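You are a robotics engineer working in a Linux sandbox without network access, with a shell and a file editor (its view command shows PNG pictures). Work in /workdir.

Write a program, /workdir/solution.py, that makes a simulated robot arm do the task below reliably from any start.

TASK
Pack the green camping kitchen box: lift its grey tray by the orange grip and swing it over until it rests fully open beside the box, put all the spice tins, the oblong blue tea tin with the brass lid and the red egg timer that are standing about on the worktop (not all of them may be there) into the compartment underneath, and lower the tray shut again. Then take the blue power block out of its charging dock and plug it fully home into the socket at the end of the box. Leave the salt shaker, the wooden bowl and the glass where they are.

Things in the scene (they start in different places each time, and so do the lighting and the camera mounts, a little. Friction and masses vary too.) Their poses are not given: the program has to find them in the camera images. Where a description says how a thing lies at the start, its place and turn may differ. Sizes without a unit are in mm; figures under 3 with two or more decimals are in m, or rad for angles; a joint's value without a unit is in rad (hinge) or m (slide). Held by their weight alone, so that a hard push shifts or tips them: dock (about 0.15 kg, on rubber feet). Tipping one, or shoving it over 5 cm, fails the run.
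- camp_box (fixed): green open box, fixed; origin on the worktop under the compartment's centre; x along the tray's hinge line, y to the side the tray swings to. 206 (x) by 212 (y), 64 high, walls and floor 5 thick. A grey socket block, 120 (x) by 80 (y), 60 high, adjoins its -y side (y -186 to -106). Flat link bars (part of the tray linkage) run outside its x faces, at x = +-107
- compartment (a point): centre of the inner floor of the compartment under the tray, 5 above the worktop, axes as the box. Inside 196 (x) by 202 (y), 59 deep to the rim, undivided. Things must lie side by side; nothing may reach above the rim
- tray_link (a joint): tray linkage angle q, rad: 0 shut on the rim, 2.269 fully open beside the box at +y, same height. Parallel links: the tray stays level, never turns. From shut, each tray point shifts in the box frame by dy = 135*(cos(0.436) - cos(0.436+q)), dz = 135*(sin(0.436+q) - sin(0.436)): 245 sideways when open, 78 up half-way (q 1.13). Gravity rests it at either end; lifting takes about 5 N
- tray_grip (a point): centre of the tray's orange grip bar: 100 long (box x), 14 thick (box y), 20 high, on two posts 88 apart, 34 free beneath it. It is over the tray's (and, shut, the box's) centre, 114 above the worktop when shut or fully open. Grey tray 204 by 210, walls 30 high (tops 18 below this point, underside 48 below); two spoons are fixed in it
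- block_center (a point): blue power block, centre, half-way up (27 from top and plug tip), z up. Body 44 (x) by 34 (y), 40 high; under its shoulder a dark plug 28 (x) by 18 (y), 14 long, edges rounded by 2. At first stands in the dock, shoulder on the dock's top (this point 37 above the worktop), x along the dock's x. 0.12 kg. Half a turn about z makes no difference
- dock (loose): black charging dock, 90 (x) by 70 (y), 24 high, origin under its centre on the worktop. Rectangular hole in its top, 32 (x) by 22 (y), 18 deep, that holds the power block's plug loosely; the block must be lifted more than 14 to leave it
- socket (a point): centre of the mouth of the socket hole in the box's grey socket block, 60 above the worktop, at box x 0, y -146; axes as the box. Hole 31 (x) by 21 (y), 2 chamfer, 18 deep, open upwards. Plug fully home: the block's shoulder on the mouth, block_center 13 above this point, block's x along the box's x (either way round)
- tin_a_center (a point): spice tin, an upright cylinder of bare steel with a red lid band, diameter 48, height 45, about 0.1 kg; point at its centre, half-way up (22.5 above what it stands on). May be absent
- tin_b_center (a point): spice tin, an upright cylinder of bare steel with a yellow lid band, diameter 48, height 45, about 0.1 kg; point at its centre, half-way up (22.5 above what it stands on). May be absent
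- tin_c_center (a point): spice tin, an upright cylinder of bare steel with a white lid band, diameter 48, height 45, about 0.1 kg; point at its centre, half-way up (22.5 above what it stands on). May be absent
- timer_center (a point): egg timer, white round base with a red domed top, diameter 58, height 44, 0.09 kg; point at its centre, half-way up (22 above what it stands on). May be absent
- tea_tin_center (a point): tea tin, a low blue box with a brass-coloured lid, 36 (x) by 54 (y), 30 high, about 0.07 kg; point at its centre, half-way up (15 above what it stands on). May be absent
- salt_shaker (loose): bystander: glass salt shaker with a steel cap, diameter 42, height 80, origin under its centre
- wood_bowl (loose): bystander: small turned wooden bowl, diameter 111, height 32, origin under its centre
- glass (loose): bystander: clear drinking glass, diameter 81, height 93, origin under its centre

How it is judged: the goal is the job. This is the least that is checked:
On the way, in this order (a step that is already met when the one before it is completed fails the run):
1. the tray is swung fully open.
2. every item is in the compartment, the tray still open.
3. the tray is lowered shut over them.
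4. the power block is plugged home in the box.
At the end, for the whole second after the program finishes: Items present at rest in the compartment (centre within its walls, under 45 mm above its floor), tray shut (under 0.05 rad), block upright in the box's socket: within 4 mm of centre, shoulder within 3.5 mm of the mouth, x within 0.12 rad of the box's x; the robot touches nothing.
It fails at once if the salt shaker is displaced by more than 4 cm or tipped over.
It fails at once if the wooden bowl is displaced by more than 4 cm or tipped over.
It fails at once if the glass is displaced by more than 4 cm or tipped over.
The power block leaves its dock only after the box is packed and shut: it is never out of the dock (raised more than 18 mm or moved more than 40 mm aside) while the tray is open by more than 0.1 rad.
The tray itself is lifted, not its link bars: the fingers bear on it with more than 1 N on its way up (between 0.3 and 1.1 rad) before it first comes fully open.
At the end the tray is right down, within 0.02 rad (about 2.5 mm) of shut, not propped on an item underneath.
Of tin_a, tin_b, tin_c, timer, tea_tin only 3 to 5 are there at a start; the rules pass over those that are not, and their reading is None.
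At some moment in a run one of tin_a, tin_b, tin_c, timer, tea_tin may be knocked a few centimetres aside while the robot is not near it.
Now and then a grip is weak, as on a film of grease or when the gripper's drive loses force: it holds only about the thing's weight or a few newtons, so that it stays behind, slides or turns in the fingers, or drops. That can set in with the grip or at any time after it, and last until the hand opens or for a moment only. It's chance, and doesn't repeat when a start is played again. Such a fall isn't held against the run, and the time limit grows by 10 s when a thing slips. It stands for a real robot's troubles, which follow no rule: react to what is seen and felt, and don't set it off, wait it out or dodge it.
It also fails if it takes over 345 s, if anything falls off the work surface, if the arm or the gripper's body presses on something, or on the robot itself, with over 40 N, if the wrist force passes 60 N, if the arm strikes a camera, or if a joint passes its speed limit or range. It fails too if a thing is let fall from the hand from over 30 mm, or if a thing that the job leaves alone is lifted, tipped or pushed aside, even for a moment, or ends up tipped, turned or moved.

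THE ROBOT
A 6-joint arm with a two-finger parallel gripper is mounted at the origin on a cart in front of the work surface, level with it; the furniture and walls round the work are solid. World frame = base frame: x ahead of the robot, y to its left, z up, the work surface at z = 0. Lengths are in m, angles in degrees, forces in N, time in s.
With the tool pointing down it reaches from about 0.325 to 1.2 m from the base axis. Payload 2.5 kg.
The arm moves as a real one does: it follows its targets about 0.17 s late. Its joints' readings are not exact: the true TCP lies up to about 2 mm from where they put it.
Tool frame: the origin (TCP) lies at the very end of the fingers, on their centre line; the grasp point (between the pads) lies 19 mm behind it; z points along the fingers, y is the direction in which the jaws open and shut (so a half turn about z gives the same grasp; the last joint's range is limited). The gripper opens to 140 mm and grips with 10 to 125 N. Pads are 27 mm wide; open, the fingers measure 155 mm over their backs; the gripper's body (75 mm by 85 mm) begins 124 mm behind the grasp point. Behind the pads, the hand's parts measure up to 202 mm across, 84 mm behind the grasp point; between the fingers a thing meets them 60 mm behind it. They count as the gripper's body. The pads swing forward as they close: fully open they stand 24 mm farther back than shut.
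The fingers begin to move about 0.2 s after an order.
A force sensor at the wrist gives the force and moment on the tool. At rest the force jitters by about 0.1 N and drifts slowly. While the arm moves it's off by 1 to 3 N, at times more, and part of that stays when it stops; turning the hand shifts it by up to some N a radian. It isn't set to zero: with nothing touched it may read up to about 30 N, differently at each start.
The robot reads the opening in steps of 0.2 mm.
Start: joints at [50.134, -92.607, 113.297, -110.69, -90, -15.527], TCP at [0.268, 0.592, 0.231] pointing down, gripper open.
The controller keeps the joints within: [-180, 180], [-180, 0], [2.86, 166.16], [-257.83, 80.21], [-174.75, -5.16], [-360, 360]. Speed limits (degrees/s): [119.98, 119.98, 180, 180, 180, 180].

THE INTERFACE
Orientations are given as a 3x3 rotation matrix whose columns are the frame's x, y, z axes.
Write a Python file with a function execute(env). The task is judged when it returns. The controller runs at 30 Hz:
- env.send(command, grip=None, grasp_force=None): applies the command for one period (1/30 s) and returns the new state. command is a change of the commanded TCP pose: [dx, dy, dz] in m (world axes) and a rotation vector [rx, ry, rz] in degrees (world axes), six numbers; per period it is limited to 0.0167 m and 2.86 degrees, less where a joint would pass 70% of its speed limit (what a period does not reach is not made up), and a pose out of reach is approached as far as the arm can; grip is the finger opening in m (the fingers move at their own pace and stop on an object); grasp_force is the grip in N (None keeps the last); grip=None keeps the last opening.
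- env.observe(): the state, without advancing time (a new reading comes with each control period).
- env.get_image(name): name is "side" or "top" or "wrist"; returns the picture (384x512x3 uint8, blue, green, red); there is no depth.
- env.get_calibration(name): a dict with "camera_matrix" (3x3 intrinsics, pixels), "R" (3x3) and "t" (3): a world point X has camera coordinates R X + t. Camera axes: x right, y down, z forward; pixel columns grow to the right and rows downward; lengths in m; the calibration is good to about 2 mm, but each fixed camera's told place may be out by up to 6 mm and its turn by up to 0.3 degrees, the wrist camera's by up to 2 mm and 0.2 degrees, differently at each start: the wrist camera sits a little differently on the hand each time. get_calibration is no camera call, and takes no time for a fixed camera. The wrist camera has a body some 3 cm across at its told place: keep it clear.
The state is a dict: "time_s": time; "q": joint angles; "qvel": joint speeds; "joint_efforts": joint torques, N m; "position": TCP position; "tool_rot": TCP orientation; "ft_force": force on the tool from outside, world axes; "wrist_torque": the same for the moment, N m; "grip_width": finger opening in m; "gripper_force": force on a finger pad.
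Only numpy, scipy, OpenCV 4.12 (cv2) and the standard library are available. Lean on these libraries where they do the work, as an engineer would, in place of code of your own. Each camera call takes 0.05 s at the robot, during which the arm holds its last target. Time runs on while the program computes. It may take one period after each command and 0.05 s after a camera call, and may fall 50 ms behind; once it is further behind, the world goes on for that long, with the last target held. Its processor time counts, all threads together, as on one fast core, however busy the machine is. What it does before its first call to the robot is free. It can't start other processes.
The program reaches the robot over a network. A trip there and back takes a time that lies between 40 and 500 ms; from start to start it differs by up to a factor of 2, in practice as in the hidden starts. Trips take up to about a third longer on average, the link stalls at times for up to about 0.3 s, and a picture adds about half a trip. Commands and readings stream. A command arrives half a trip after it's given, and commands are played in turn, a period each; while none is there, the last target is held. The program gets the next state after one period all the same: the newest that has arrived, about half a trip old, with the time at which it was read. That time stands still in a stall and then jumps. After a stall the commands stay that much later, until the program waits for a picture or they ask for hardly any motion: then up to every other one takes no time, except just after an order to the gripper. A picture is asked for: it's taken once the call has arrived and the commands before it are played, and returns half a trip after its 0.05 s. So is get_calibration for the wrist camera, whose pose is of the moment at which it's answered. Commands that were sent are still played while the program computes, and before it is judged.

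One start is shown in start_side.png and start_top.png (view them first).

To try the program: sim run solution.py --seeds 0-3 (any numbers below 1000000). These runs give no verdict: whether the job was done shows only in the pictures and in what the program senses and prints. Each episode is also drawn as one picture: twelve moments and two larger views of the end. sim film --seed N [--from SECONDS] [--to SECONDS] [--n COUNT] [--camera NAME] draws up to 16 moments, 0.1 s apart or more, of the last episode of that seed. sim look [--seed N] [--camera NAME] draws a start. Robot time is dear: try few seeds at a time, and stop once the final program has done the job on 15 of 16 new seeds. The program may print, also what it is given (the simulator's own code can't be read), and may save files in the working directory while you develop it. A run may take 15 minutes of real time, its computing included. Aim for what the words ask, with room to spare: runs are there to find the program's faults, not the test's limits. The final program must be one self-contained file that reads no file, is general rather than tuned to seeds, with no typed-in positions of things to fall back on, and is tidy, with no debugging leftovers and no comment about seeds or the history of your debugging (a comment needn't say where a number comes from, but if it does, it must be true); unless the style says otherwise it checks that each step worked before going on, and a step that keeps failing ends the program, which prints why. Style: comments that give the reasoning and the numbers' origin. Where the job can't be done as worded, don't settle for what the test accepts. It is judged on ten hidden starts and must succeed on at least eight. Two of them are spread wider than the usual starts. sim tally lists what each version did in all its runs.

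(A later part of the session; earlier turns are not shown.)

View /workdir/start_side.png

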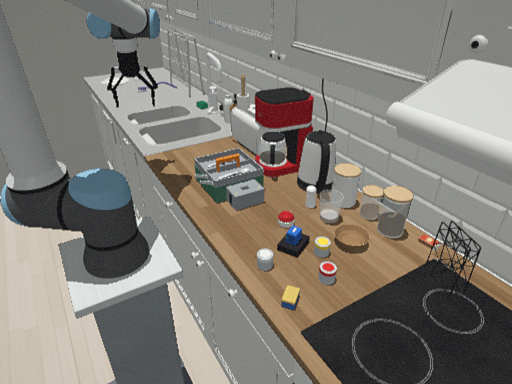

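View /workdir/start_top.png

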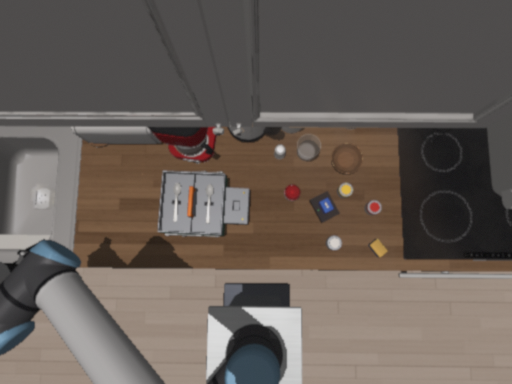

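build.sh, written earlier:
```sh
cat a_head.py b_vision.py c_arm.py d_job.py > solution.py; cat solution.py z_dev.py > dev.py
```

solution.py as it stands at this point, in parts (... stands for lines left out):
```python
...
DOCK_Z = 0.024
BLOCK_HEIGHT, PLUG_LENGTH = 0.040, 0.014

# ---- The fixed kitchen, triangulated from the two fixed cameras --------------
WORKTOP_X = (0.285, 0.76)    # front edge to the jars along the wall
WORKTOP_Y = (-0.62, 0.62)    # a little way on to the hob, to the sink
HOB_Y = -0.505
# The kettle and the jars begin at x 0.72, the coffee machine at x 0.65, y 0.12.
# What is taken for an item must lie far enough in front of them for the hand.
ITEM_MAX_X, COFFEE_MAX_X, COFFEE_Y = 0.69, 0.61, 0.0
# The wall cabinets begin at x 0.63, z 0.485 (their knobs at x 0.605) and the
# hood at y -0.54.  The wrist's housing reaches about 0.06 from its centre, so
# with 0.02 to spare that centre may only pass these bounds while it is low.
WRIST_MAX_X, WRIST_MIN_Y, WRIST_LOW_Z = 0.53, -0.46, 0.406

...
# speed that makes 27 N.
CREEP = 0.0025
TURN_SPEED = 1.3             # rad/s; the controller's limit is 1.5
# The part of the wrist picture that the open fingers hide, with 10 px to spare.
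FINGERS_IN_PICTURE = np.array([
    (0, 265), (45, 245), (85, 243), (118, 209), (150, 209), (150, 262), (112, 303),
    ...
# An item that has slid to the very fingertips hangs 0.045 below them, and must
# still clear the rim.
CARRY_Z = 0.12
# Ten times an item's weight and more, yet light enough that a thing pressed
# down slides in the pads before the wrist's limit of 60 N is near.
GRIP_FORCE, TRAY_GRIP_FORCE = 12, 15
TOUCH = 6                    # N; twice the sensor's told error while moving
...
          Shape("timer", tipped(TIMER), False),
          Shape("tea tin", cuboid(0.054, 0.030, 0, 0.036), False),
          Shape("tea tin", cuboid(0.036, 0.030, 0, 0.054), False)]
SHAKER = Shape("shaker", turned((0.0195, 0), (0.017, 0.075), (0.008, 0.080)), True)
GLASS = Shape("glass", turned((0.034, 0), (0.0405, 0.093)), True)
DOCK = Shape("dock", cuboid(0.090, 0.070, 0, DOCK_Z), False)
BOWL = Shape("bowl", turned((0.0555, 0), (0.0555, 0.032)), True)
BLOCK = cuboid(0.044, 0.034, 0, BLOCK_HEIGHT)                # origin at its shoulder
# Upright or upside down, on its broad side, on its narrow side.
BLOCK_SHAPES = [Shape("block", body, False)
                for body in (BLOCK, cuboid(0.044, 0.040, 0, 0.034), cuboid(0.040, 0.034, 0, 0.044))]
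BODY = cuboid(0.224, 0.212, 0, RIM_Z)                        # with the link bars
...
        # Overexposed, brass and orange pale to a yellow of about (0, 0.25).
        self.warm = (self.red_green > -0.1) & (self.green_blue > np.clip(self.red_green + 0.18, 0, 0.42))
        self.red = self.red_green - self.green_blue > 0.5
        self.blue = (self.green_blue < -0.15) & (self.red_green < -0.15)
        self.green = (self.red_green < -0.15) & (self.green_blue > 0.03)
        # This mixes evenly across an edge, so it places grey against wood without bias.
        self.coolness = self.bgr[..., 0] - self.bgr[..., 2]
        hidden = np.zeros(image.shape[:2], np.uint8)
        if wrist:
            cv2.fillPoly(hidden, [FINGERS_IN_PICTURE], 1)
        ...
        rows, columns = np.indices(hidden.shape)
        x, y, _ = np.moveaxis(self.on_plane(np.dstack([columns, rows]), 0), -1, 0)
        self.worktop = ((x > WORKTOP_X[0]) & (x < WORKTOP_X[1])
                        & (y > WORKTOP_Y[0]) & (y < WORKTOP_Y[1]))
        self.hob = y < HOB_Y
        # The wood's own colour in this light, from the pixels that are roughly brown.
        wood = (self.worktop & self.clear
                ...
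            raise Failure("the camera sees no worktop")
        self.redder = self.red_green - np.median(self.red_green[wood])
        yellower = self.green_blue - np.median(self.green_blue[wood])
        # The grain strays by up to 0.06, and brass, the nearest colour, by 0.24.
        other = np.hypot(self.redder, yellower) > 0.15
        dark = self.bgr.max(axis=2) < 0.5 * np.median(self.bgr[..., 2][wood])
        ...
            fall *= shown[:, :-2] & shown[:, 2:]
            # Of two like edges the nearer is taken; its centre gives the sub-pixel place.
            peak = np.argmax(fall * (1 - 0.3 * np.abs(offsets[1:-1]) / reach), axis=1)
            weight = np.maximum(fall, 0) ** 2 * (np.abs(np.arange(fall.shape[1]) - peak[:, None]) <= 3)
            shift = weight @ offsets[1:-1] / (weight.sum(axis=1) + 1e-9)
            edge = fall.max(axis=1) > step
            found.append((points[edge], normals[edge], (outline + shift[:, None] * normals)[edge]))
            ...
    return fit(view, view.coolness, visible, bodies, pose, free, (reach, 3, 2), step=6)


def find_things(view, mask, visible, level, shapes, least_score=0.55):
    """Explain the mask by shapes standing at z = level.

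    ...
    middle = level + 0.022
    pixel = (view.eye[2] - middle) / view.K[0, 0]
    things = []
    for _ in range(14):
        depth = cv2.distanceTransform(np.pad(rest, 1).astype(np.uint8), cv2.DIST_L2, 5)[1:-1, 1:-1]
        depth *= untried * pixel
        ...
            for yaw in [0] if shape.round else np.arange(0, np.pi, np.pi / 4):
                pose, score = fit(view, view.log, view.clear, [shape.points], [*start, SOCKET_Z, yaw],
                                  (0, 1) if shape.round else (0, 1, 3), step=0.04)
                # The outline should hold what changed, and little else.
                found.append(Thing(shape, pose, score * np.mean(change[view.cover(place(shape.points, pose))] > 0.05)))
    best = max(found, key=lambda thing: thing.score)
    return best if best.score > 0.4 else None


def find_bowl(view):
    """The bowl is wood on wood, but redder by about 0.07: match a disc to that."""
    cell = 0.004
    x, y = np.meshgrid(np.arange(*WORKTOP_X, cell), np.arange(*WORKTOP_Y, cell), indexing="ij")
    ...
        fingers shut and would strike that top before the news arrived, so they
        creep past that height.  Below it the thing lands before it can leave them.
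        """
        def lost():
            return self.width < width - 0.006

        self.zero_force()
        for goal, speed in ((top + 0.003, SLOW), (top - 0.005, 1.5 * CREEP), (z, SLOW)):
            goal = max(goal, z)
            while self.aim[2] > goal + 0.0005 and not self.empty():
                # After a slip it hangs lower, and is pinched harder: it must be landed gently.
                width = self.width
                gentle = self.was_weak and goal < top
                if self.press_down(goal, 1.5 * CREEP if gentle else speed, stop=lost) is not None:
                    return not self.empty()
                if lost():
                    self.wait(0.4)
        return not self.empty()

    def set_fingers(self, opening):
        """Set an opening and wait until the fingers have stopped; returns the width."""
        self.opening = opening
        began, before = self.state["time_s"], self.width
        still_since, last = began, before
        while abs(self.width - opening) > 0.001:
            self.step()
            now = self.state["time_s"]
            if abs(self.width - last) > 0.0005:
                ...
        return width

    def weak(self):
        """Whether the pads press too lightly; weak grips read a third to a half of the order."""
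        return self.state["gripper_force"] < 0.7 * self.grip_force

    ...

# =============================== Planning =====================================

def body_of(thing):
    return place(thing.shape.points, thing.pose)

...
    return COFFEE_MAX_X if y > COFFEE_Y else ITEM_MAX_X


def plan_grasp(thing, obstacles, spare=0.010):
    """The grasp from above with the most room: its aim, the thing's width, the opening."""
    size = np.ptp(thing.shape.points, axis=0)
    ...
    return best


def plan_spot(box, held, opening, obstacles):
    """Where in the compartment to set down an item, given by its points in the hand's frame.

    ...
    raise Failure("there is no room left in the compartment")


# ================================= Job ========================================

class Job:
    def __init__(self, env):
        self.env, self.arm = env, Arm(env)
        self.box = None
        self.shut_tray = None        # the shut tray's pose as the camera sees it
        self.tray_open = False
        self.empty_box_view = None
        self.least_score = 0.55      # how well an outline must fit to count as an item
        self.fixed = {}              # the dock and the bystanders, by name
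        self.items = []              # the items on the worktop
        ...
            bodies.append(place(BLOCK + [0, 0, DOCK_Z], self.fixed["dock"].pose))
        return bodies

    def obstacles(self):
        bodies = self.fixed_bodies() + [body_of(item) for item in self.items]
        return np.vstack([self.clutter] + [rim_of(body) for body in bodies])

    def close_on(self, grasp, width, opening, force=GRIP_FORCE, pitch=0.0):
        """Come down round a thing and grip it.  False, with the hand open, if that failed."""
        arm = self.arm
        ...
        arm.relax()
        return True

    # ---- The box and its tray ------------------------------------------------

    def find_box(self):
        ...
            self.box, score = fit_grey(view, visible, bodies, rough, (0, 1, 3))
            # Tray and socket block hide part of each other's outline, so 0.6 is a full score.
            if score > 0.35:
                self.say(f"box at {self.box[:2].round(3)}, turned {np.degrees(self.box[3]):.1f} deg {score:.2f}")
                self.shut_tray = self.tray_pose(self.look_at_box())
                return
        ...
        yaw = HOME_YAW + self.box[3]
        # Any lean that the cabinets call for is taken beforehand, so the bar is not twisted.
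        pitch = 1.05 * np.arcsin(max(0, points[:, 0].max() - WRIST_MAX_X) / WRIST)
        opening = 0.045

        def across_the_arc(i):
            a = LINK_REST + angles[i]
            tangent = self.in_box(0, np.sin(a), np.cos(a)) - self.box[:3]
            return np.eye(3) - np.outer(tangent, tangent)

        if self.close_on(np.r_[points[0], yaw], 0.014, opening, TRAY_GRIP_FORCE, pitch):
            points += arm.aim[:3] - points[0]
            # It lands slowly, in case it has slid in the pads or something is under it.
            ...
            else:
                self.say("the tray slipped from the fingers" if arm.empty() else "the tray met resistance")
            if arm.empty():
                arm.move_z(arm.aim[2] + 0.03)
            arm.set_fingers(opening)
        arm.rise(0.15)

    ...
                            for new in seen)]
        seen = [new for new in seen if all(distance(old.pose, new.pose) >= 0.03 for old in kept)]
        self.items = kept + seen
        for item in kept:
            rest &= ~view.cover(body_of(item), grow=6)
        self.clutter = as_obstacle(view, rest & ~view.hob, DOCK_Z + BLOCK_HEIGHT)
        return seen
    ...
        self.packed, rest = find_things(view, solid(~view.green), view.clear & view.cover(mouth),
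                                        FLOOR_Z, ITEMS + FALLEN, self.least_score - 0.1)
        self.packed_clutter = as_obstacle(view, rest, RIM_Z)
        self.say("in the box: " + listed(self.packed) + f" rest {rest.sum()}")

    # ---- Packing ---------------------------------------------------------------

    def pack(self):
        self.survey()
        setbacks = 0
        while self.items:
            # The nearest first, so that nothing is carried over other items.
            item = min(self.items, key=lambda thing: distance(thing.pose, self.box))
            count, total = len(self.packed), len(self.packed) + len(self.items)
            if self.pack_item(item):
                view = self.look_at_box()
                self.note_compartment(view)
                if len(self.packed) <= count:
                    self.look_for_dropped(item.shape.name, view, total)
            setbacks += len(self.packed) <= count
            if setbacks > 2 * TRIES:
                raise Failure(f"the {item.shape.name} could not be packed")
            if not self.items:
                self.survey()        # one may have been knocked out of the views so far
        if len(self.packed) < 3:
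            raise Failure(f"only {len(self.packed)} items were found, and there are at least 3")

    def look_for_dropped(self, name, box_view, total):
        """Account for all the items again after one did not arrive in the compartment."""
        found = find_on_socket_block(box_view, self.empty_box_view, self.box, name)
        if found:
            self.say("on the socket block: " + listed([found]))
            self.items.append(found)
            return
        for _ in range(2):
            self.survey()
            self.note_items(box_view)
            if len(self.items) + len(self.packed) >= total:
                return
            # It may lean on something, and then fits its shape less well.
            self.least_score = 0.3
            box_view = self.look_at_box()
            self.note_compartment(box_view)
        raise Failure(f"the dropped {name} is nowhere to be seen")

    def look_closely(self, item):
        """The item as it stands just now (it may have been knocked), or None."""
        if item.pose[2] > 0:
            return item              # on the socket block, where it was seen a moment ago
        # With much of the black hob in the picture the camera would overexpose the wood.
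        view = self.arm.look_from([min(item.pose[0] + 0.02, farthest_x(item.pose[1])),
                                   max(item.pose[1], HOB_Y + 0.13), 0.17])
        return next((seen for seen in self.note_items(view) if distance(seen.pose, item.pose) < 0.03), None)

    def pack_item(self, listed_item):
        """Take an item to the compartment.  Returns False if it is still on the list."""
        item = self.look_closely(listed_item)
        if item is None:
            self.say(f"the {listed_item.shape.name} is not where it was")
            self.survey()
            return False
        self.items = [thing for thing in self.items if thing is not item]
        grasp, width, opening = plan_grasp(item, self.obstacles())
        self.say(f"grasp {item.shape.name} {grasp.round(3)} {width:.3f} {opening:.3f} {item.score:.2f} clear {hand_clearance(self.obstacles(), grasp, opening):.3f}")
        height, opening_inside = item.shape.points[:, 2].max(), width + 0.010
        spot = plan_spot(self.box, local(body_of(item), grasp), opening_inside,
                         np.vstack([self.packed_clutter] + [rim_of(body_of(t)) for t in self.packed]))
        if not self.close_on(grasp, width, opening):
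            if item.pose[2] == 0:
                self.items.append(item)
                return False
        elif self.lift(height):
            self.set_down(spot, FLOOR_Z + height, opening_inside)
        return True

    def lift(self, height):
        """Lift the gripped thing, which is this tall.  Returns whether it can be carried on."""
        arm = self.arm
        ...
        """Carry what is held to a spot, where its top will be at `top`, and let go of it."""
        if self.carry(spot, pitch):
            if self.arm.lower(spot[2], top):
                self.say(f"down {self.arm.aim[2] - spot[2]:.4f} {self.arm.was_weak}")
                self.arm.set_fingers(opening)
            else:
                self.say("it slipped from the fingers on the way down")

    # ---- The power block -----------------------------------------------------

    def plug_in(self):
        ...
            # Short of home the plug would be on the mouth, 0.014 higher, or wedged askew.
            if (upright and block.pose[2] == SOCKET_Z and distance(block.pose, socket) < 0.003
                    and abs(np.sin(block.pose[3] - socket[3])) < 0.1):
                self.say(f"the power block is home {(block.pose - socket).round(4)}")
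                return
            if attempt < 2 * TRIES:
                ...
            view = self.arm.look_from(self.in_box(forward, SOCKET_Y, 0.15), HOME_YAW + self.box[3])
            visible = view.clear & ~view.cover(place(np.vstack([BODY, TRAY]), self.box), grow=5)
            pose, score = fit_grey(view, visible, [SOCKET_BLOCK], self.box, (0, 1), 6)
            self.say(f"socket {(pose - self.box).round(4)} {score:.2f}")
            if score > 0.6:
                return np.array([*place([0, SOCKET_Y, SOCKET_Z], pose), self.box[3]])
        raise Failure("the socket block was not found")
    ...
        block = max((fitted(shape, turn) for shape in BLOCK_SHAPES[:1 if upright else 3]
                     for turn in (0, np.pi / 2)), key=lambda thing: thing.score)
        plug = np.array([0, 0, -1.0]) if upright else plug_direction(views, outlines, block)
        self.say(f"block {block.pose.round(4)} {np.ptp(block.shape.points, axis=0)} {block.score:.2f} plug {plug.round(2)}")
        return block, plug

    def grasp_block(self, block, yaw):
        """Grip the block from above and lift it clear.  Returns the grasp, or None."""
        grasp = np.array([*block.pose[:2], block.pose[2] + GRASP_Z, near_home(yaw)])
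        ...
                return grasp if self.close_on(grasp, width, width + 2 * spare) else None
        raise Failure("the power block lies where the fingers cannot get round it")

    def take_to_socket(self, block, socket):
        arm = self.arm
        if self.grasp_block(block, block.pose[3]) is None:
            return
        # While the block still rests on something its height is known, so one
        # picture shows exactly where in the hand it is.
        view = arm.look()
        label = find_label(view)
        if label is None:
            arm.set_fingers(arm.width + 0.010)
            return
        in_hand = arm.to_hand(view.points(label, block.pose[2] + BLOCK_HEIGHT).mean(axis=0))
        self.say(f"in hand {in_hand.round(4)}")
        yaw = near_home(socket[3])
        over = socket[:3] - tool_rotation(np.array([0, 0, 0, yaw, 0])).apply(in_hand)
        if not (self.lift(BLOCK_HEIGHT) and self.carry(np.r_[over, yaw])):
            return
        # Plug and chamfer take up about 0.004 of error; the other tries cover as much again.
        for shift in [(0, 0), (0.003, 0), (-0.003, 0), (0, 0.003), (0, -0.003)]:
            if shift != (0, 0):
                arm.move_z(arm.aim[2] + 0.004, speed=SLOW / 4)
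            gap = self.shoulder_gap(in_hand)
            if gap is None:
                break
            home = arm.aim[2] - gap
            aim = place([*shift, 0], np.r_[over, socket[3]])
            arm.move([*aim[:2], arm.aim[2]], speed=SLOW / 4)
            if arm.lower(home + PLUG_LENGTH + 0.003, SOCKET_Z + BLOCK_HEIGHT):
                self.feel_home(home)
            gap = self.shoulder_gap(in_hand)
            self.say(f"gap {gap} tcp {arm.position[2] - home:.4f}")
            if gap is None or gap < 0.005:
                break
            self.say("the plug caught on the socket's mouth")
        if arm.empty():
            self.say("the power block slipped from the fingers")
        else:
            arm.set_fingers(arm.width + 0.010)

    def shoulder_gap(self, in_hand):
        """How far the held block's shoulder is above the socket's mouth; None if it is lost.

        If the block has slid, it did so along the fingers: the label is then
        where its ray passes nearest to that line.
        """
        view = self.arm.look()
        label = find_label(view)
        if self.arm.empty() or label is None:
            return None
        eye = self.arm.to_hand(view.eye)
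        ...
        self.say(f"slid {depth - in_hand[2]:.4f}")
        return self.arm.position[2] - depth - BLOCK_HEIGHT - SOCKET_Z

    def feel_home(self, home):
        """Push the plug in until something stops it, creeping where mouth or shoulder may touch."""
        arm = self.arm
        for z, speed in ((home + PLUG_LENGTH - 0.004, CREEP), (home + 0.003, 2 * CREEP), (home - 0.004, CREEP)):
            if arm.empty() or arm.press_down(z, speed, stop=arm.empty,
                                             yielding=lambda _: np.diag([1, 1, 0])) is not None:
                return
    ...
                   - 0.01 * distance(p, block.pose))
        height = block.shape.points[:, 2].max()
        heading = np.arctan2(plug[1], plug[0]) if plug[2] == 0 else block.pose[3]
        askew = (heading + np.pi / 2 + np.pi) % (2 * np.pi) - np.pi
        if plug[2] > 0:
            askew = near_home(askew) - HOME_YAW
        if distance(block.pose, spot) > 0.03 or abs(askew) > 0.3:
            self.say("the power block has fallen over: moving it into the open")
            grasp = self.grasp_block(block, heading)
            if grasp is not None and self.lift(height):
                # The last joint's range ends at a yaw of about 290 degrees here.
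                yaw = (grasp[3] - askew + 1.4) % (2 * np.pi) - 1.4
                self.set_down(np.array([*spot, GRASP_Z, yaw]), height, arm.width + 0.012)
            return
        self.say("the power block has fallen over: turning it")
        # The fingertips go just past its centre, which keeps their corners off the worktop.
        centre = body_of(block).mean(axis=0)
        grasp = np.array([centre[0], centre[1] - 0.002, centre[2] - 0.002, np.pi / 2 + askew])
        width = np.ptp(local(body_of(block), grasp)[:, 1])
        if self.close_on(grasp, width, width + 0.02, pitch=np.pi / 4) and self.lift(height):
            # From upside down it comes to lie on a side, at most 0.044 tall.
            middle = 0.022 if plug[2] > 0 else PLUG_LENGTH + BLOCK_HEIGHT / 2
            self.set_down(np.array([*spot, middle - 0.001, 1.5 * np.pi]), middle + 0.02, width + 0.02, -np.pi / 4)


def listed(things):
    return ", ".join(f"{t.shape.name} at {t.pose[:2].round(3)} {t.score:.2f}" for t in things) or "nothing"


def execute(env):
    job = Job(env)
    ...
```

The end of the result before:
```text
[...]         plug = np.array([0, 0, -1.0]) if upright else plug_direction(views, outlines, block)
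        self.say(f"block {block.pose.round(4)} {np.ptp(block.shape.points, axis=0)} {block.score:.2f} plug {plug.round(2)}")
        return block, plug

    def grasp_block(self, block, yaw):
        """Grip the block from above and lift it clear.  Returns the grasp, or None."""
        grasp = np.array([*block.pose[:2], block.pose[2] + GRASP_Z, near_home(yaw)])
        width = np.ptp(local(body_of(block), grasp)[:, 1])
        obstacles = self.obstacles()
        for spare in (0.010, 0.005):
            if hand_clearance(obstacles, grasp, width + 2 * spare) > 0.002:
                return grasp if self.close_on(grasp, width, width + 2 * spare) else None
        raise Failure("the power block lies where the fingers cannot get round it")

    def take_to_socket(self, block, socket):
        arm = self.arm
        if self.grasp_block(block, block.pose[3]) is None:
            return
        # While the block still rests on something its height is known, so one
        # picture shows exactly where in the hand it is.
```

```bash
cd /workdir; python3 - <<'E'
def sub(s,a,b):
    assert s.count(a)==1,(s.count(a),a)
    return s.replace(a,b)
a=open('a_head.py').read()
a=sub(a,"ITEM_MAX_X, COFFEE_MAX_X, COFFEE_Y = 0.69, 0.61, 0.0\n","ITEM_MAX_X, COFFEE_MAX_X, COFFEE_Y = 0.69, 0.61, 0.0\nAPPLIANCES = (0.645, 0.09)   # beyond this x and y there is only coffee machine and toaster\n")
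a=sub(a,"# The wall cabinets begin at x 0.63, z 0.485 (their knobs at x 0.605)","# The wall cabinets begin at x 0.63, z 0.485 (their knobs at x 0.61)")
a=sub(a,"# hood at y -0.54.  The wrist's housing reaches about 0.06 from its centre, so\n","# hood at y -0.54.  Allowing the wrist's housing 0.06 round its centre, and\n")
a=sub(a,"# with 0.02 to spare that centre may only pass these bounds while it is low.","# 0.02 to spare, that centre may only pass these bounds while it is low.")
a=sub(a,"# The part of the wrist picture that the open fingers hide, with 10 px to spare.","# The part of the wrist picture that the open fingers hide, traced with some 10 px to spare.")
a=sub(a,"# Ten times an item's weight and more, yet light enough that a thing pressed\n# down slides in the pads before the wrist's limit of 60 N is near.","# Ample for things of 1 N and a tray of 5 N, yet light enough that a thing pressed\n# down slides in the pads (at 30 to 40 N) well before the wrist's limit of 60 N.")
a=sub(a,'SHAKER = Shape(','# The bystanders\' tapers, like the timer\'s dome, are read from the pictures.\nSHAKER = Shape(')
a=sub(a,"# ---- The fixed kitchen, triangulated from the two fixed cameras --------------","# ---- The fixed kitchen, measured in the two fixed cameras' pictures ----------")
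open('a_head.py','w').write(a)

b=open('b_vision.py').read()
b=sub(b,'''        self.blue = (self.green_blue < -0.15) & (self.red_green < -0.15)
        self.green = (self.red_green < -0.15) & (self.green_blue > 0.03)
''','''        self.green = (self.red_green < -0.15) & (self.green_blue > 0.04)
''')
b=sub(b,'''        hidden = np.zeros(''','''        # Overexposed, the block pales to cyan, so blue is told by its lack of red.
        self.blue = ((self.red_green + self.green_blue < -0.25) & (self.green_blue < 0.04)
                     & (self.coolness > 15))
        hidden = np.zeros(''')
b=sub(b,"& (y > WORKTOP_Y[0]) & (y < WORKTOP_Y[1]))","& (y > WORKTOP_Y[0]) & (y < WORKTOP_Y[1])\n                        & ((x < APPLIANCES[0]) | (y < APPLIANCES[1])))")
b=sub(b,"for _ in range(14):","for _ in range(30):")
b=sub(b,"        # The grain strays by up to 0.06, and brass, the nearest colour, by 0.24.","        # The grain stays within about 0.06 of it; brass, the nearest colour, is 0.24 away.")
b=sub(b,'''                found.append(Thing(shape, pose, score * np.mean(change[view.cover(place(shape.points, pose))] > 0.05)))''','''                score *= np.mean(change[view.cover(place(shape.points, pose))] > 0.05)
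                found.append(Thing(shape, pose, score))''')
b=sub(b,"# The outline should hold what changed, and little else.","# Edges that were there before do not make an item.")
b=sub(b,'''            weight = np.maximum(fall, 0) ** 2 * (np.abs(np.arange(fall.shape[1]) - peak[:, None]) <= 3)
''','''            by_peak = np.abs(np.arange(fall.shape[1]) - peak[:, None]) <= 3
            weight = np.maximum(fall, 0) ** 2 * by_peak
''')
b=sub(b,"but redder by about 0.07:","but redder by about 0.04:")
open('b_vision.py','w').write(b)

c=open('c_arm.py').read()
i,j=c.index("        def lost():"),c.index("    def set_fingers")
c=c[:i]+'''        def lost():
            return self.width < width - 0.006

        self.zero_force()
        bumped = False
        gate = top - 0.005
        for goal in (top + 0.003, gate, z):
            while self.aim[2] > max(goal, z) + 0.0005 and not self.empty():
                # After a slip it hangs lower than planned, and must be landed gently.
                gentle = bumped or goal == gate or (self.was_weak and goal == z)
                width = self.width
                if self.press_down(max(goal, z), 1.5 * CREEP if gentle else SLOW, lost) is not None:
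                    if gentle:
                        return not self.empty()
                    # A fast touch may have pushed it up in the pads, or been the sensor's error.
                    bumped = True
                    self.move_z(self.aim[2] + 0.003, speed=SLOW)
                    self.zero_force()
                if lost():
                    self.wait(0.4)
        return not self.empty()

'''+c[j:]
c=sub(c,"weak grips read a third to a half of the order","weak grips were seen to read half the order or less")
open('c_arm.py','w').write(c)

d=open('d_job.py').read()
i,j=d.index("def plan_grasp"),d.index("def plan_spot")
d=d[:i]+'''def plan_grasp(thing, obstacles, yaws=None):
    """The grasp from above with the most room, of these yaws or of all that suit the thing."""
    if yaws is None:
        yaws = (np.radians(np.arange(0, 180, 10)) if thing.shape.round
                else thing.pose[3] + np.array([0, np.pi / 2]))
    best, most = None, -np.inf
    for yaw in yaws:
        pose = np.array([*thing.pose[:2], thing.pose[2] + GRASP_Z, near_home(yaw)])
        width = np.ptp(local(body_of(thing), pose)[:, 1]).round(3)
        # The gap inside each finger; camera and arm together err by about 0.003.
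        for inside in (0.010, 0.006, 0.004):
            room = hand_clearance(obstacles, pose, width + 2 * inside)
            # Room on both faces of the fingers counts first, then a narrow grip and little turning.
            merit = (min(inside, room) + 0.5 * min(room, 0.015)
                     - 0.05 * width - 0.0003 * abs(pose[3] - HOME_YAW))
            if merit > most:
                best, most = Grasp(pose, width, width + 2 * inside, room), merit
    return best


'''+d[j:]
d=sub(d,'''def body_of(thing):''','''Grasp = namedtuple("Grasp", "pose width opening room")


def body_of(thing):''')
d=sub(d,'''    def obstacles(self):
        bodies = self.fixed_bodies() + [body_of(item) for item in self.items]
''','''    def obstacles(self, but=None):
        bodies = self.fixed_bodies() + [body_of(item) for item in self.items if item is not but]
''')
i,j=d.index("    def close_on("),d.index("    # ---- The box and its tray")
close='''    # ---- Handling, common to all things --------------------------------------

    def close_on(self, grasp, force=GRIP_FORCE, pitch=0.0):
        """Come down round a thing and grip it.  False, with the hand open, if that failed."""
        arm, (x, y, z, yaw) = self.arm, grasp.pose
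        if grasp.room < -0.002:
            raise Failure(f"the fingers cannot get round the thing at ({x:.2f}, {y:.2f})")
        arm.opening = grasp.opening
        arm.move([x, y, max(CARRY_Z, z + 0.05)], yaw, pitch)
        arm.set_fingers(grasp.opening)
        arm.move_z(z + 0.05)
        arm.zero_force()
        if arm.press_down(z, SLOW) is not None:
            self.say("the fingers met something on the way down")
            return False
        # The margin is less than the 0.009 by which the salt shaker differs from a tin.
        if abs(arm.grip(force) - grasp.width) > 0.007:
            self.say(f"gripped {arm.width:.3f} instead of {grasp.width:.3f}")
        elif arm.weak():
            self.say("the grip is weak: letting go")
        else:
            arm.relax()
            return True
        arm.set_fingers(grasp.opening)
        return False

'''
k,l=d.index("    def lift(self"),d.index("    # ---- The power block")
handling=d[k:l]
d=d[:i]+close+handling+d[j:k]+d[l:]
d=sub(d,'''                self.say(f"down {self.arm.aim[2] - spot[2]:.4f} {self.arm.was_weak}")
''','''                if self.arm.aim[2] > spot[2] + 0.002:
                    self.say(f"it had slid, and landed {self.arm.aim[2] - spot[2]:.3f} early")
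''')
d=sub(d,"        if self.close_on(np.r_[points[0], yaw], 0.014, opening, TRAY_GRIP_FORCE, pitch):","        if self.close_on(grasp, TRAY_GRIP_FORCE, pitch):")
d=sub(d,"        opening = 0.045\n","        grasp = Grasp(np.r_[points[0], yaw], width=0.014, opening=0.045, room=np.inf)\n")
d=sub(d,'''                arm.move_z(arm.aim[2] + 0.03)
            arm.set_fingers(opening)''','''                arm.move_z(arm.aim[2] + 0.03)
            arm.set_fingers(grasp.opening)''')
d=sub(d,'''        for item in kept:
            rest''','''        for item in self.items:
            rest''')
d=sub(d,''' + f" rest {rest.sum()}")''',")")
d=sub(d,''' deg {score:.2f}")''',''' deg")''')
i,j=d.index("    def pack(self):"),d.index("    def look_closely")
d=d[:i]+'''    def pack(self):
        self.survey()
        setbacks, expected, dropped = 0, FEWEST_ITEMS, None
        while self.items or len(self.packed) < expected:
            if len(self.items) + len(self.packed) < expected:
                self.look_for_missing(expected, dropped)
                continue
            # The nearest first, so that nothing is carried over other items; one that
            # is hemmed in waits until its neighbours are gone.
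            item = min(self.items, key=lambda thing: (plan_grasp(thing, self.obstacles(thing)).room < 0.002,
                                                      distance(thing.pose, self.box)))
            count, total = len(self.packed), len(self.packed) + len(self.items)
            if self.pack_item(item):
                self.note_compartment(self.look_at_box())
                if len(self.packed) <= count:
                    expected, dropped = max(expected, total), item.shape.name
            if len(self.packed) > count:
                self.least_score = GOOD_FIT
            else:
                setbacks += 1
                if setbacks > 2 * TRIES:
                    raise Failure(f"the {item.shape.name} could not be packed")
            # A last look too, as an item may have been knocked out of the views so far.
            if len(self.packed) <= count or not self.items:
                self.survey()

    def look_for_missing(self, expected, dropped):
        """Look on the socket block and round the box, and then for poorer fits as well."""
        for least_score in (GOOD_FIT, POOR_FIT):
            self.least_score = least_score
            if least_score == POOR_FIT:
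                self.survey()
            view = self.look_at_box()
            self.note_compartment(view)
            found = dropped and find_on_socket_block(view, self.empty_box_view, self.box, dropped)
            if found:
                self.say("on the socket block: " + listed([found]))
                self.items.append(found)
            else:
                self.note_items(view)
            if len(self.items) + len(self.packed) >= expected:
                return
        raise Failure(f"of {expected} items only {len(self.items) + len(self.packed)} are to be seen")

'''+d[j:]
i,j=d.index("    def pack_item("),d.index("    # ---- The power block")
d=d[:i]+'''    def pack_item(self, listed_item):
        """Try to take an item to the compartment.  False if it was not even lifted."""
        item = self.look_closely(listed_item)
        if item is None:
            self.say(f"the {listed_item.shape.name} is not where it was")
            return False
        self.items = [thing for thing in self.items if thing is not item]
        grasp = plan_grasp(item, self.obstacles())
        height, opening = item.shape.points[:, 2].max(), grasp.width + 0.010
        spot = plan_spot(self.box, local(body_of(item), grasp.pose), opening,
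                         np.vstack([self.packed_clutter] + [rim_of(body_of(t)) for t in self.packed]))
        self.say("taking the " + listed([item]))
        if not self.close_on(grasp):
            return False
        if self.lift(height):
            self.set_down(spot, FLOOR_Z + height, opening)
        return True

'''+d[j:]
d=sub(d,"self.least_score = 0.55      # how well an outline must fit to count as an item","self.least_score = GOOD_FIT")
d=sub(d,"        self.empty_box_view = None\n","        self.empty_box_view = None   # to compare with, should an item go missing\n")
d=sub(d,'''                self.say(f"the power block is home {(block.pose - socket).round(4)}")''','''                self.say(f"the power block is home, {distance(block.pose, socket):.4f} off centre")''')
d=sub(d,'''            self.say(f"socket {(pose - self.box).round(4)} {score:.2f}")
''','')
d=sub(d,'''        self.say(f"block {block.pose.round(4)} {np.ptp(block.shape.points, axis=0)} {block.score:.2f} plug {plug.round(2)}")
''','''        self.say(f"{listed([block])}, {block.pose[2]:.3f} up, {'upright' if upright else 'fallen over'}")
''')
i,j=d.index("    def grasp_block("),d.index("    def feel_home")
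d=d[:i]+'''    def take_to_socket(self, block, socket):
        arm = self.arm
        # Gripped across its 0.034, the fingers pass the tray's wall with 0.010 to spare.
        if not self.close_on(plan_grasp(block, self.obstacles(), [block.pose[3]])):
            return
        # While the block still rests on something its height is known, so one
        # picture shows exactly where in the hand it is.
        view = arm.look()
        label, top = find_label(view), block.pose[:3] + [0, 0, BLOCK_HEIGHT]
        in_hand = arm.to_hand(top if label is None else view.points(label, top[2]).mean(axis=0))
        yaw = near_home(socket[3])
        over = socket[:3] - tool_rotation(np.array([0, 0, 0, yaw, 0])).apply(in_hand)
        if not (self.lift(BLOCK_HEIGHT) and self.carry(np.r_[over, yaw])):
            return
        # Play and chamfer take up about 0.003 of error; the other tries cover as much again.
        for shift in [(0, 0), (0.003, 0), (-0.003, 0), (0, 0.003), (0, -0.003)]:
            if shift != (0, 0):
                arm.move_z(arm.aim[2] + 0.004, speed=SLOW / 4)
                arm.move([*place([*shift, 0], np.r_[over, yaw])[:2], arm.aim[2]], speed=SLOW / 4)
            gap = self.shoulder_gap(in_hand)
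            home = arm.aim[2] - gap
            if arm.lower(home + PLUG_LENGTH + 0.003, SOCKET_Z + BLOCK_HEIGHT):
                self.feel_home(home)
            if arm.empty():
                self.say("it slipped from the fingers over the socket")
                return
            if self.shoulder_gap(in_hand) < 0.005:
                break
            self.say("the plug caught on the socket's mouth")
        arm.set_fingers(arm.width + 0.010)

    def shoulder_gap(self, in_hand):
        """How far the held block's shoulder is above the socket's mouth.

        If the block has slid, it did so along the fingers, so the label is where
        its ray passes that line.
        """
        arm = self.arm
        view = arm.look()
        label, depth = find_label(view), in_hand[2]
        if label is not None:
            eye = arm.to_hand(view.eye)
            ray = arm.to_hand(view.points(label, SOCKET_Z).mean(axis=0)) - eye
            depth = eye[2] + ray[2] * (in_hand[0] - eye[0]) / ray[0]
        # Past the fingertips it would not be held, nor can it be pushed up far.
        return arm.position[2] - np.clip(depth, in_hand[2] - 0.005, 0) - BLOCK_HEIGHT - SOCKET_Z

'''+d[j:]
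d=sub(d,'''        for z, speed in ((home + PLUG_LENGTH - 0.004, CREEP), (home + 0.003, 2 * CREEP), (home - 0.004, CREEP)):
''','''        stages = ((PLUG_LENGTH - 0.004, CREEP), (0.003, 2 * CREEP), (-0.004, CREEP))
        for gap, speed in stages:
''').replace("arm.press_down(z, speed, stop=arm.empty,","arm.press_down(home + gap, speed, stop=arm.empty,")
d=sub(d,'''        askew = (heading + np.pi / 2 + np.pi) % (2 * np.pi) - np.pi
        if plug[2] > 0:
            askew = near_home(askew) - HOME_YAW
''','''        askew = (heading + np.pi / 2 + np.pi) % (2 * np.pi) - np.pi      # from -y
        if plug[2] > 0:
            askew = near_home(askew) - HOME_YAW      # upside down, either way round will do
''')
d=sub(d,'''            self.say("the power block has fallen over: moving it into the open")
            grasp = self.grasp_block(block, heading)
            if grasp is not None and self.lift(height):''','''            self.say("moving it into the open")
            grasp = plan_grasp(block, self.obstacles(), [heading])
            if self.close_on(grasp) and self.lift(height):''').replace("yaw = (grasp[3] - askew","yaw = (grasp.pose[3] - askew")
d=sub(d,'''"the power block has fallen over: turning it"''','"turning it"')
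d=sub(d,'''        grasp = np.array([centre[0], centre[1] - 0.002, centre[2] - 0.002, np.pi / 2 + askew])
        width = np.ptp(local(body_of(block), grasp)[:, 1])
        if self.close_on(grasp, width, width + 0.02, pitch=np.pi / 4) and self.lift(height):''','''        pose = np.r_[centre - [0, 0.002, 0.002], np.pi / 2 + askew]
        width = np.ptp(local(body_of(block), pose)[:, 1])
        grasp = Grasp(pose, width, width + 0.02, room=np.inf)
        if self.close_on(grasp, pitch=np.pi / 4) and self.lift(height):''')
d=sub(d,"middle + 0.02, width + 0.02, -np.pi / 4)","middle + 0.02,\n                          grasp.opening, -np.pi / 4)")
d=sub(d,'''def listed(things):
    return ", ".join(f"{t.shape.name} at {t.pose[:2].round(3)} {t.score:.2f}" for t in things) or "nothing"


''','')
d=sub(d,'''# ================================= Job ========================================
''','''# ================================= Job ========================================

def listed(things):
    return ", ".join(f"{t.shape.name} at ({t.pose[0]:.3f}, {t.pose[1]:.3f})" for t in things) or "nothing"

''')
open('d_job.py','w').write(d)
a=open('a_head.py').read()
a=sub(a,"TRIES = 4","""# The share of an outline that must fit.  Things standing free reach 0.8 and more;
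# the poor fit is for a missing item, which may lean on something.
GOOD_FIT, POOR_FIT = 0.55, 0.3
FEWEST_ITEMS = 3
TRIES = 4""")
a=a.replace('Shape("block"','Shape("power block"')
open('a_head.py','w').write(a)
b=open('b_vision.py').read().replace("least_score=0.55","least_score=GOOD_FIT");open('b_vision.py','w').write(b)
z=open('z_dev.py').read()
z+='''
def listed(things):
    return ", ".join(f"{t.shape.name} {t.pose[:2].round(3)} {t.score:.2f}" for t in things) or "nothing"
'''
open('z_dev.py','w').write(z)
E
sh build.sh; python3 -m pyflakes solution.py; awk 'length>110' solution.py; time sim run dev.py --seeds 106,111,116,121
```

```text
seed 106: ran (217.66 s, 6.72 s of it while the program computed)
  peaks (forces smoothed over 0.04 s; joint_speed as a share of its limit): {'wrist_N': 18.04, 'joint_speed': 0.53}
  printed:
       3.9 s  box at [0.499 0.103], turned -0.9 deg
      20.1 s  tray at 2.269 rad
      24.4 s  to keep clear of: dock [ 0.574 -0.2  ] 0.96, shaker [ 0.687 -0.081] 0.91, glass [ 0.707 -0.18 ] 0.92, bowl [ 0.701 -0.364] 0.04
      24.4 s  on the worktop: timer [ 0.443 -0.189] 0.91, tin [ 0.446 -0.294] 0.92, tin [ 0.454 -0.41 ] 0.98, tin [ 0.576 -0.426] 0.97, tea tin [ 0.537 -0.318] 0.97
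      27.5 s  taking the timer [ 0.444 -0.19 ] 0.90
      45.1 s  in the box: timer [0.557 0.148] 0.72
      47.9 s  taking the tin [ 0.446 -0.294] 0.93
      64.2 s  it had slid, and landed 0.023 early
      67.3 s  in the box: timer [0.544 0.146] 0.71, tin [0.489 0.152] 0.97
      70.4 s  taking the tea tin [ 0.537 -0.317] 0.92
      75.5 s  the grip is weak: letting go
      81.9 s  on the worktop: tin [ 0.454 -0.41 ] 0.99, tea tin [ 0.537 -0.318] 0.96, tin [ 0.635 -0.405] 0.97
      84.1 s  taking the tea tin [ 0.536 -0.317] 0.92
     102.4 s  in the box: timer [0.544 0.148] 0.68, tin [0.489 0.152] 0.96, tea tin [0.56 0.07] 0.63
     105.7 s  taking the tin [ 0.453 -0.41 ] 0.97
     123.4 s  in the box: timer [0.544 0.148] 0.67, tin [0.439 0.104] 0.76, tin [0.489 0.152] 0.96, tea tin [0.558 0.07 ] 0.65
     126.8 s  taking the tin [ 0.633 -0.406] 0.96
     145.1 s  in the box: timer [0.543 0.148] 0.59, tin [0.439 0.104] 0.67, tin [0.489 0.152] 0.91, tin [0.491 0.072] 0.81, tea tin [0.567 0.071] 0.62
     149.8 s  on the worktop: nothing
     166.2 s  tray at -0.001 rad
     173.1 s  power block [ 0.573 -0.2  ] 0.93, 0.024 up, upright
     194.7 s  power block [ 0.469 -0.039] 0.86, 0.074 up, upright
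     216.2 s  power block [ 0.497 -0.044] 0.84, 0.060 up, upright
     216.2 s  the power block is home, 0.0007 off centre
     216.2 s  done
    d/r_257369.pkl
seed 111: ran (148.26 s, 2.67 s of it while the program computed)
  peaks (forces smoothed over 0.04 s; joint_speed as a share of its limit): {'wrist_N': 16.31, 'joint_speed': 0.58}
  printed:
       3.4 s  box at [0.483 0.179], turned 1.8 deg
      21.1 s  tray at 2.269 rad
      25.7 s  to keep clear of: dock [ 0.508 -0.19 ] 0.96, shaker [ 0.667 -0.072] 0.93, glass [ 0.697 -0.177] 0.95, bowl [ 0.693 -0.332] 0.04
      25.7 s  on the worktop: tin [ 0.429 -0.325] 0.99, tin [ 0.518 -0.421] 0.99, tin [ 0.585 -0.416] 0.96
      28.5 s  taking the tin [ 0.428 -0.324] 0.95
      46.5 s  in the box: tin [0.543 0.23 ] 0.83
      50.0 s  taking the tin [ 0.517 -0.421] 0.97
      68.6 s  in the box: tin [0.482 0.228] 0.84, tin [0.542 0.23 ] 0.70
      72.0 s  taking the tin [ 0.584 -0.417] 0.96
      90.8 s  in the box: tin [0.421 0.226] 0.95, tin [0.481 0.228] 0.82, tin [0.542 0.23 ] 0.70
      95.8 s  on the worktop: nothing
     115.3 s  tray at 0.000 rad
     121.5 s  power block [ 0.507 -0.19 ] 0.93, 0.024 up, upright
     146.8 s  power block [0.487 0.032] 0.86, 0.060 up, upright
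     146.8 s  the power block is home, 0.0004 off centre
     146.8 s  done
    d/r_242845.pkl
seed 116: ran (171.96 s, 2.93 s of it while the program computed)
  peaks (forces smoothed over 0.04 s; joint_speed as a share of its limit): {'wrist_N': 11.76, 'joint_speed': 0.56}
  printed:
       3.6 s  box at [0.48  0.262], turned 5.1 deg
      20.0 s  tray at 2.269 rad
      25.2 s  to keep clear of: dock [ 0.577 -0.166] 0.95, shaker [ 0.626 -0.06 ] 0.93, glass [ 0.697 -0.208] 0.94, bowl [ 0.681 -0.348] 0.04
      25.2 s  on the worktop: timer [ 0.538 -0.413] 0.92, tin [ 0.451 -0.162] 0.99, tin [ 0.536 -0.312] 0.98, tea tin [ 0.436 -0.335] 0.96
      28.4 s  taking the tin [ 0.451 -0.161] 0.94
      46.8 s  in the box: tin [0.536 0.316] 0.91
      50.3 s  taking the tin [ 0.535 -0.312] 0.96
      68.9 s  in the box: tin [0.476 0.31 ] 0.91, tin [0.536 0.316] 0.86
      72.4 s  taking the tea tin [ 0.435 -0.335] 0.93
      92.5 s  in the box: tin [0.476 0.311] 0.91, tin [0.536 0.316] 0.88, tea tin [0.536 0.248] 0.91
      96.2 s  taking the timer [ 0.578 -0.472] 0.93
     115.5 s  in the box: timer [0.422 0.273] 0.97, tin [0.476 0.31 ] 0.91, tin [0.536 0.316] 0.87, tea tin [0.536 0.248] 0.92
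     120.7 s  on the worktop: nothing
     137.6 s  tray at 0.000 rad
     144.0 s  power block [ 0.576 -0.167] 0.92, 0.024 up, upright
     170.5 s  power block [0.493 0.116] 0.85, 0.060 up, upright
     170.5 s  the power block is home, 0.0008 off centre
     170.5 s  done
    d/r_185522.pkl
seed 121: ran (223.0 s, 5.57 s of it while the program computed)
  peaks (forces smoothed over 0.04 s; joint_speed as a share of its limit): {'wrist_N': 27.83, 'joint_speed': 0.59}
  printed:
       3.5 s  box at [0.427 0.223], turned 0.7 deg
      21.6 s  tray at -0.193 rad
      25.2 s  gripped 0.000 instead of 0.014
      28.4 s  tray at 2.269 rad
      32.9 s  to keep clear of: dock [ 0.514 -0.108] 0.96, shaker [ 0.655 -0.048] 0.91, bowl [ 0.689 -0.356] 0.04
      32.9 s  on the worktop: timer [ 0.378 -0.455] 0.92, tin [ 0.59  -0.266] 0.97, tea tin [ 0.538 -0.362] 0.96
      35.9 s  taking the tin [ 0.589 -0.267] 0.95
      40.3 s  the grip is weak: letting go
      46.5 s  on the worktop: timer [ 0.378 -0.455] 0.92, tin [ 0.59  -0.265] 0.98, tea tin [ 0.538 -0.362] 0.95
      49.1 s  taking the tin [ 0.589 -0.266] 0.96
      67.1 s  in the box: tin [0.487 0.275] 0.93
      70.5 s  taking the tea tin [ 0.537 -0.363] 0.85
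      77.1 s  the grip has gone weak: putting it back
      91.9 s  in the box: tin [0.488 0.275] 0.93
      96.7 s  on the worktop: timer [ 0.344 -0.48 ] 0.90, tea tin [ 0.536 -0.361] 0.96
      99.1 s  taking the tea tin [ 0.535 -0.361] 0.88
     105.7 s  the grip has gone weak: putting it back
     120.8 s  in the box: tin [0.488 0.275] 0.93
     125.5 s  on the worktop: timer [ 0.344 -0.48 ] 0.90, tea tin [ 0.534 -0.36 ] 0.98
     127.9 s  taking the tea tin [ 0.533 -0.36 ] 0.87
     146.3 s  in the box: tin [0.488 0.275] 0.93, tea tin [0.421 0.282] 0.96
     149.6 s  taking the timer [ 0.344 -0.48 ] 0.87
     167.9 s  in the box: timer [0.448 0.209] 0.94, tin [0.488 0.275] 0.93, tea tin [0.421 0.282] 0.96
     172.3 s  on the worktop: nothing
     191.7 s  tray at 0.001 rad
     197.4 s  power block [ 0.514 -0.108] 0.86, 0.024 up, upright
     221.6 s  power block [0.429 0.076] 0.91, 0.060 up, upright
     221.6 s  the power block is home, 0.0002 off centre
     221.6 s  done
    d/r_246047.pkl
seed 106 drawn, picture: /workdir/pics/film_21_106.png
seed 111 drawn, picture: /workdir/pics/film_21_111.png
seed 116 drawn, picture: /workdir/pics/film_21_116.png
seed 121 drawn, picture: /workdir/pics/film_21_121.png
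4 run

real	6m51.877s
user	0m0.065s
sys	0m0.028s
```

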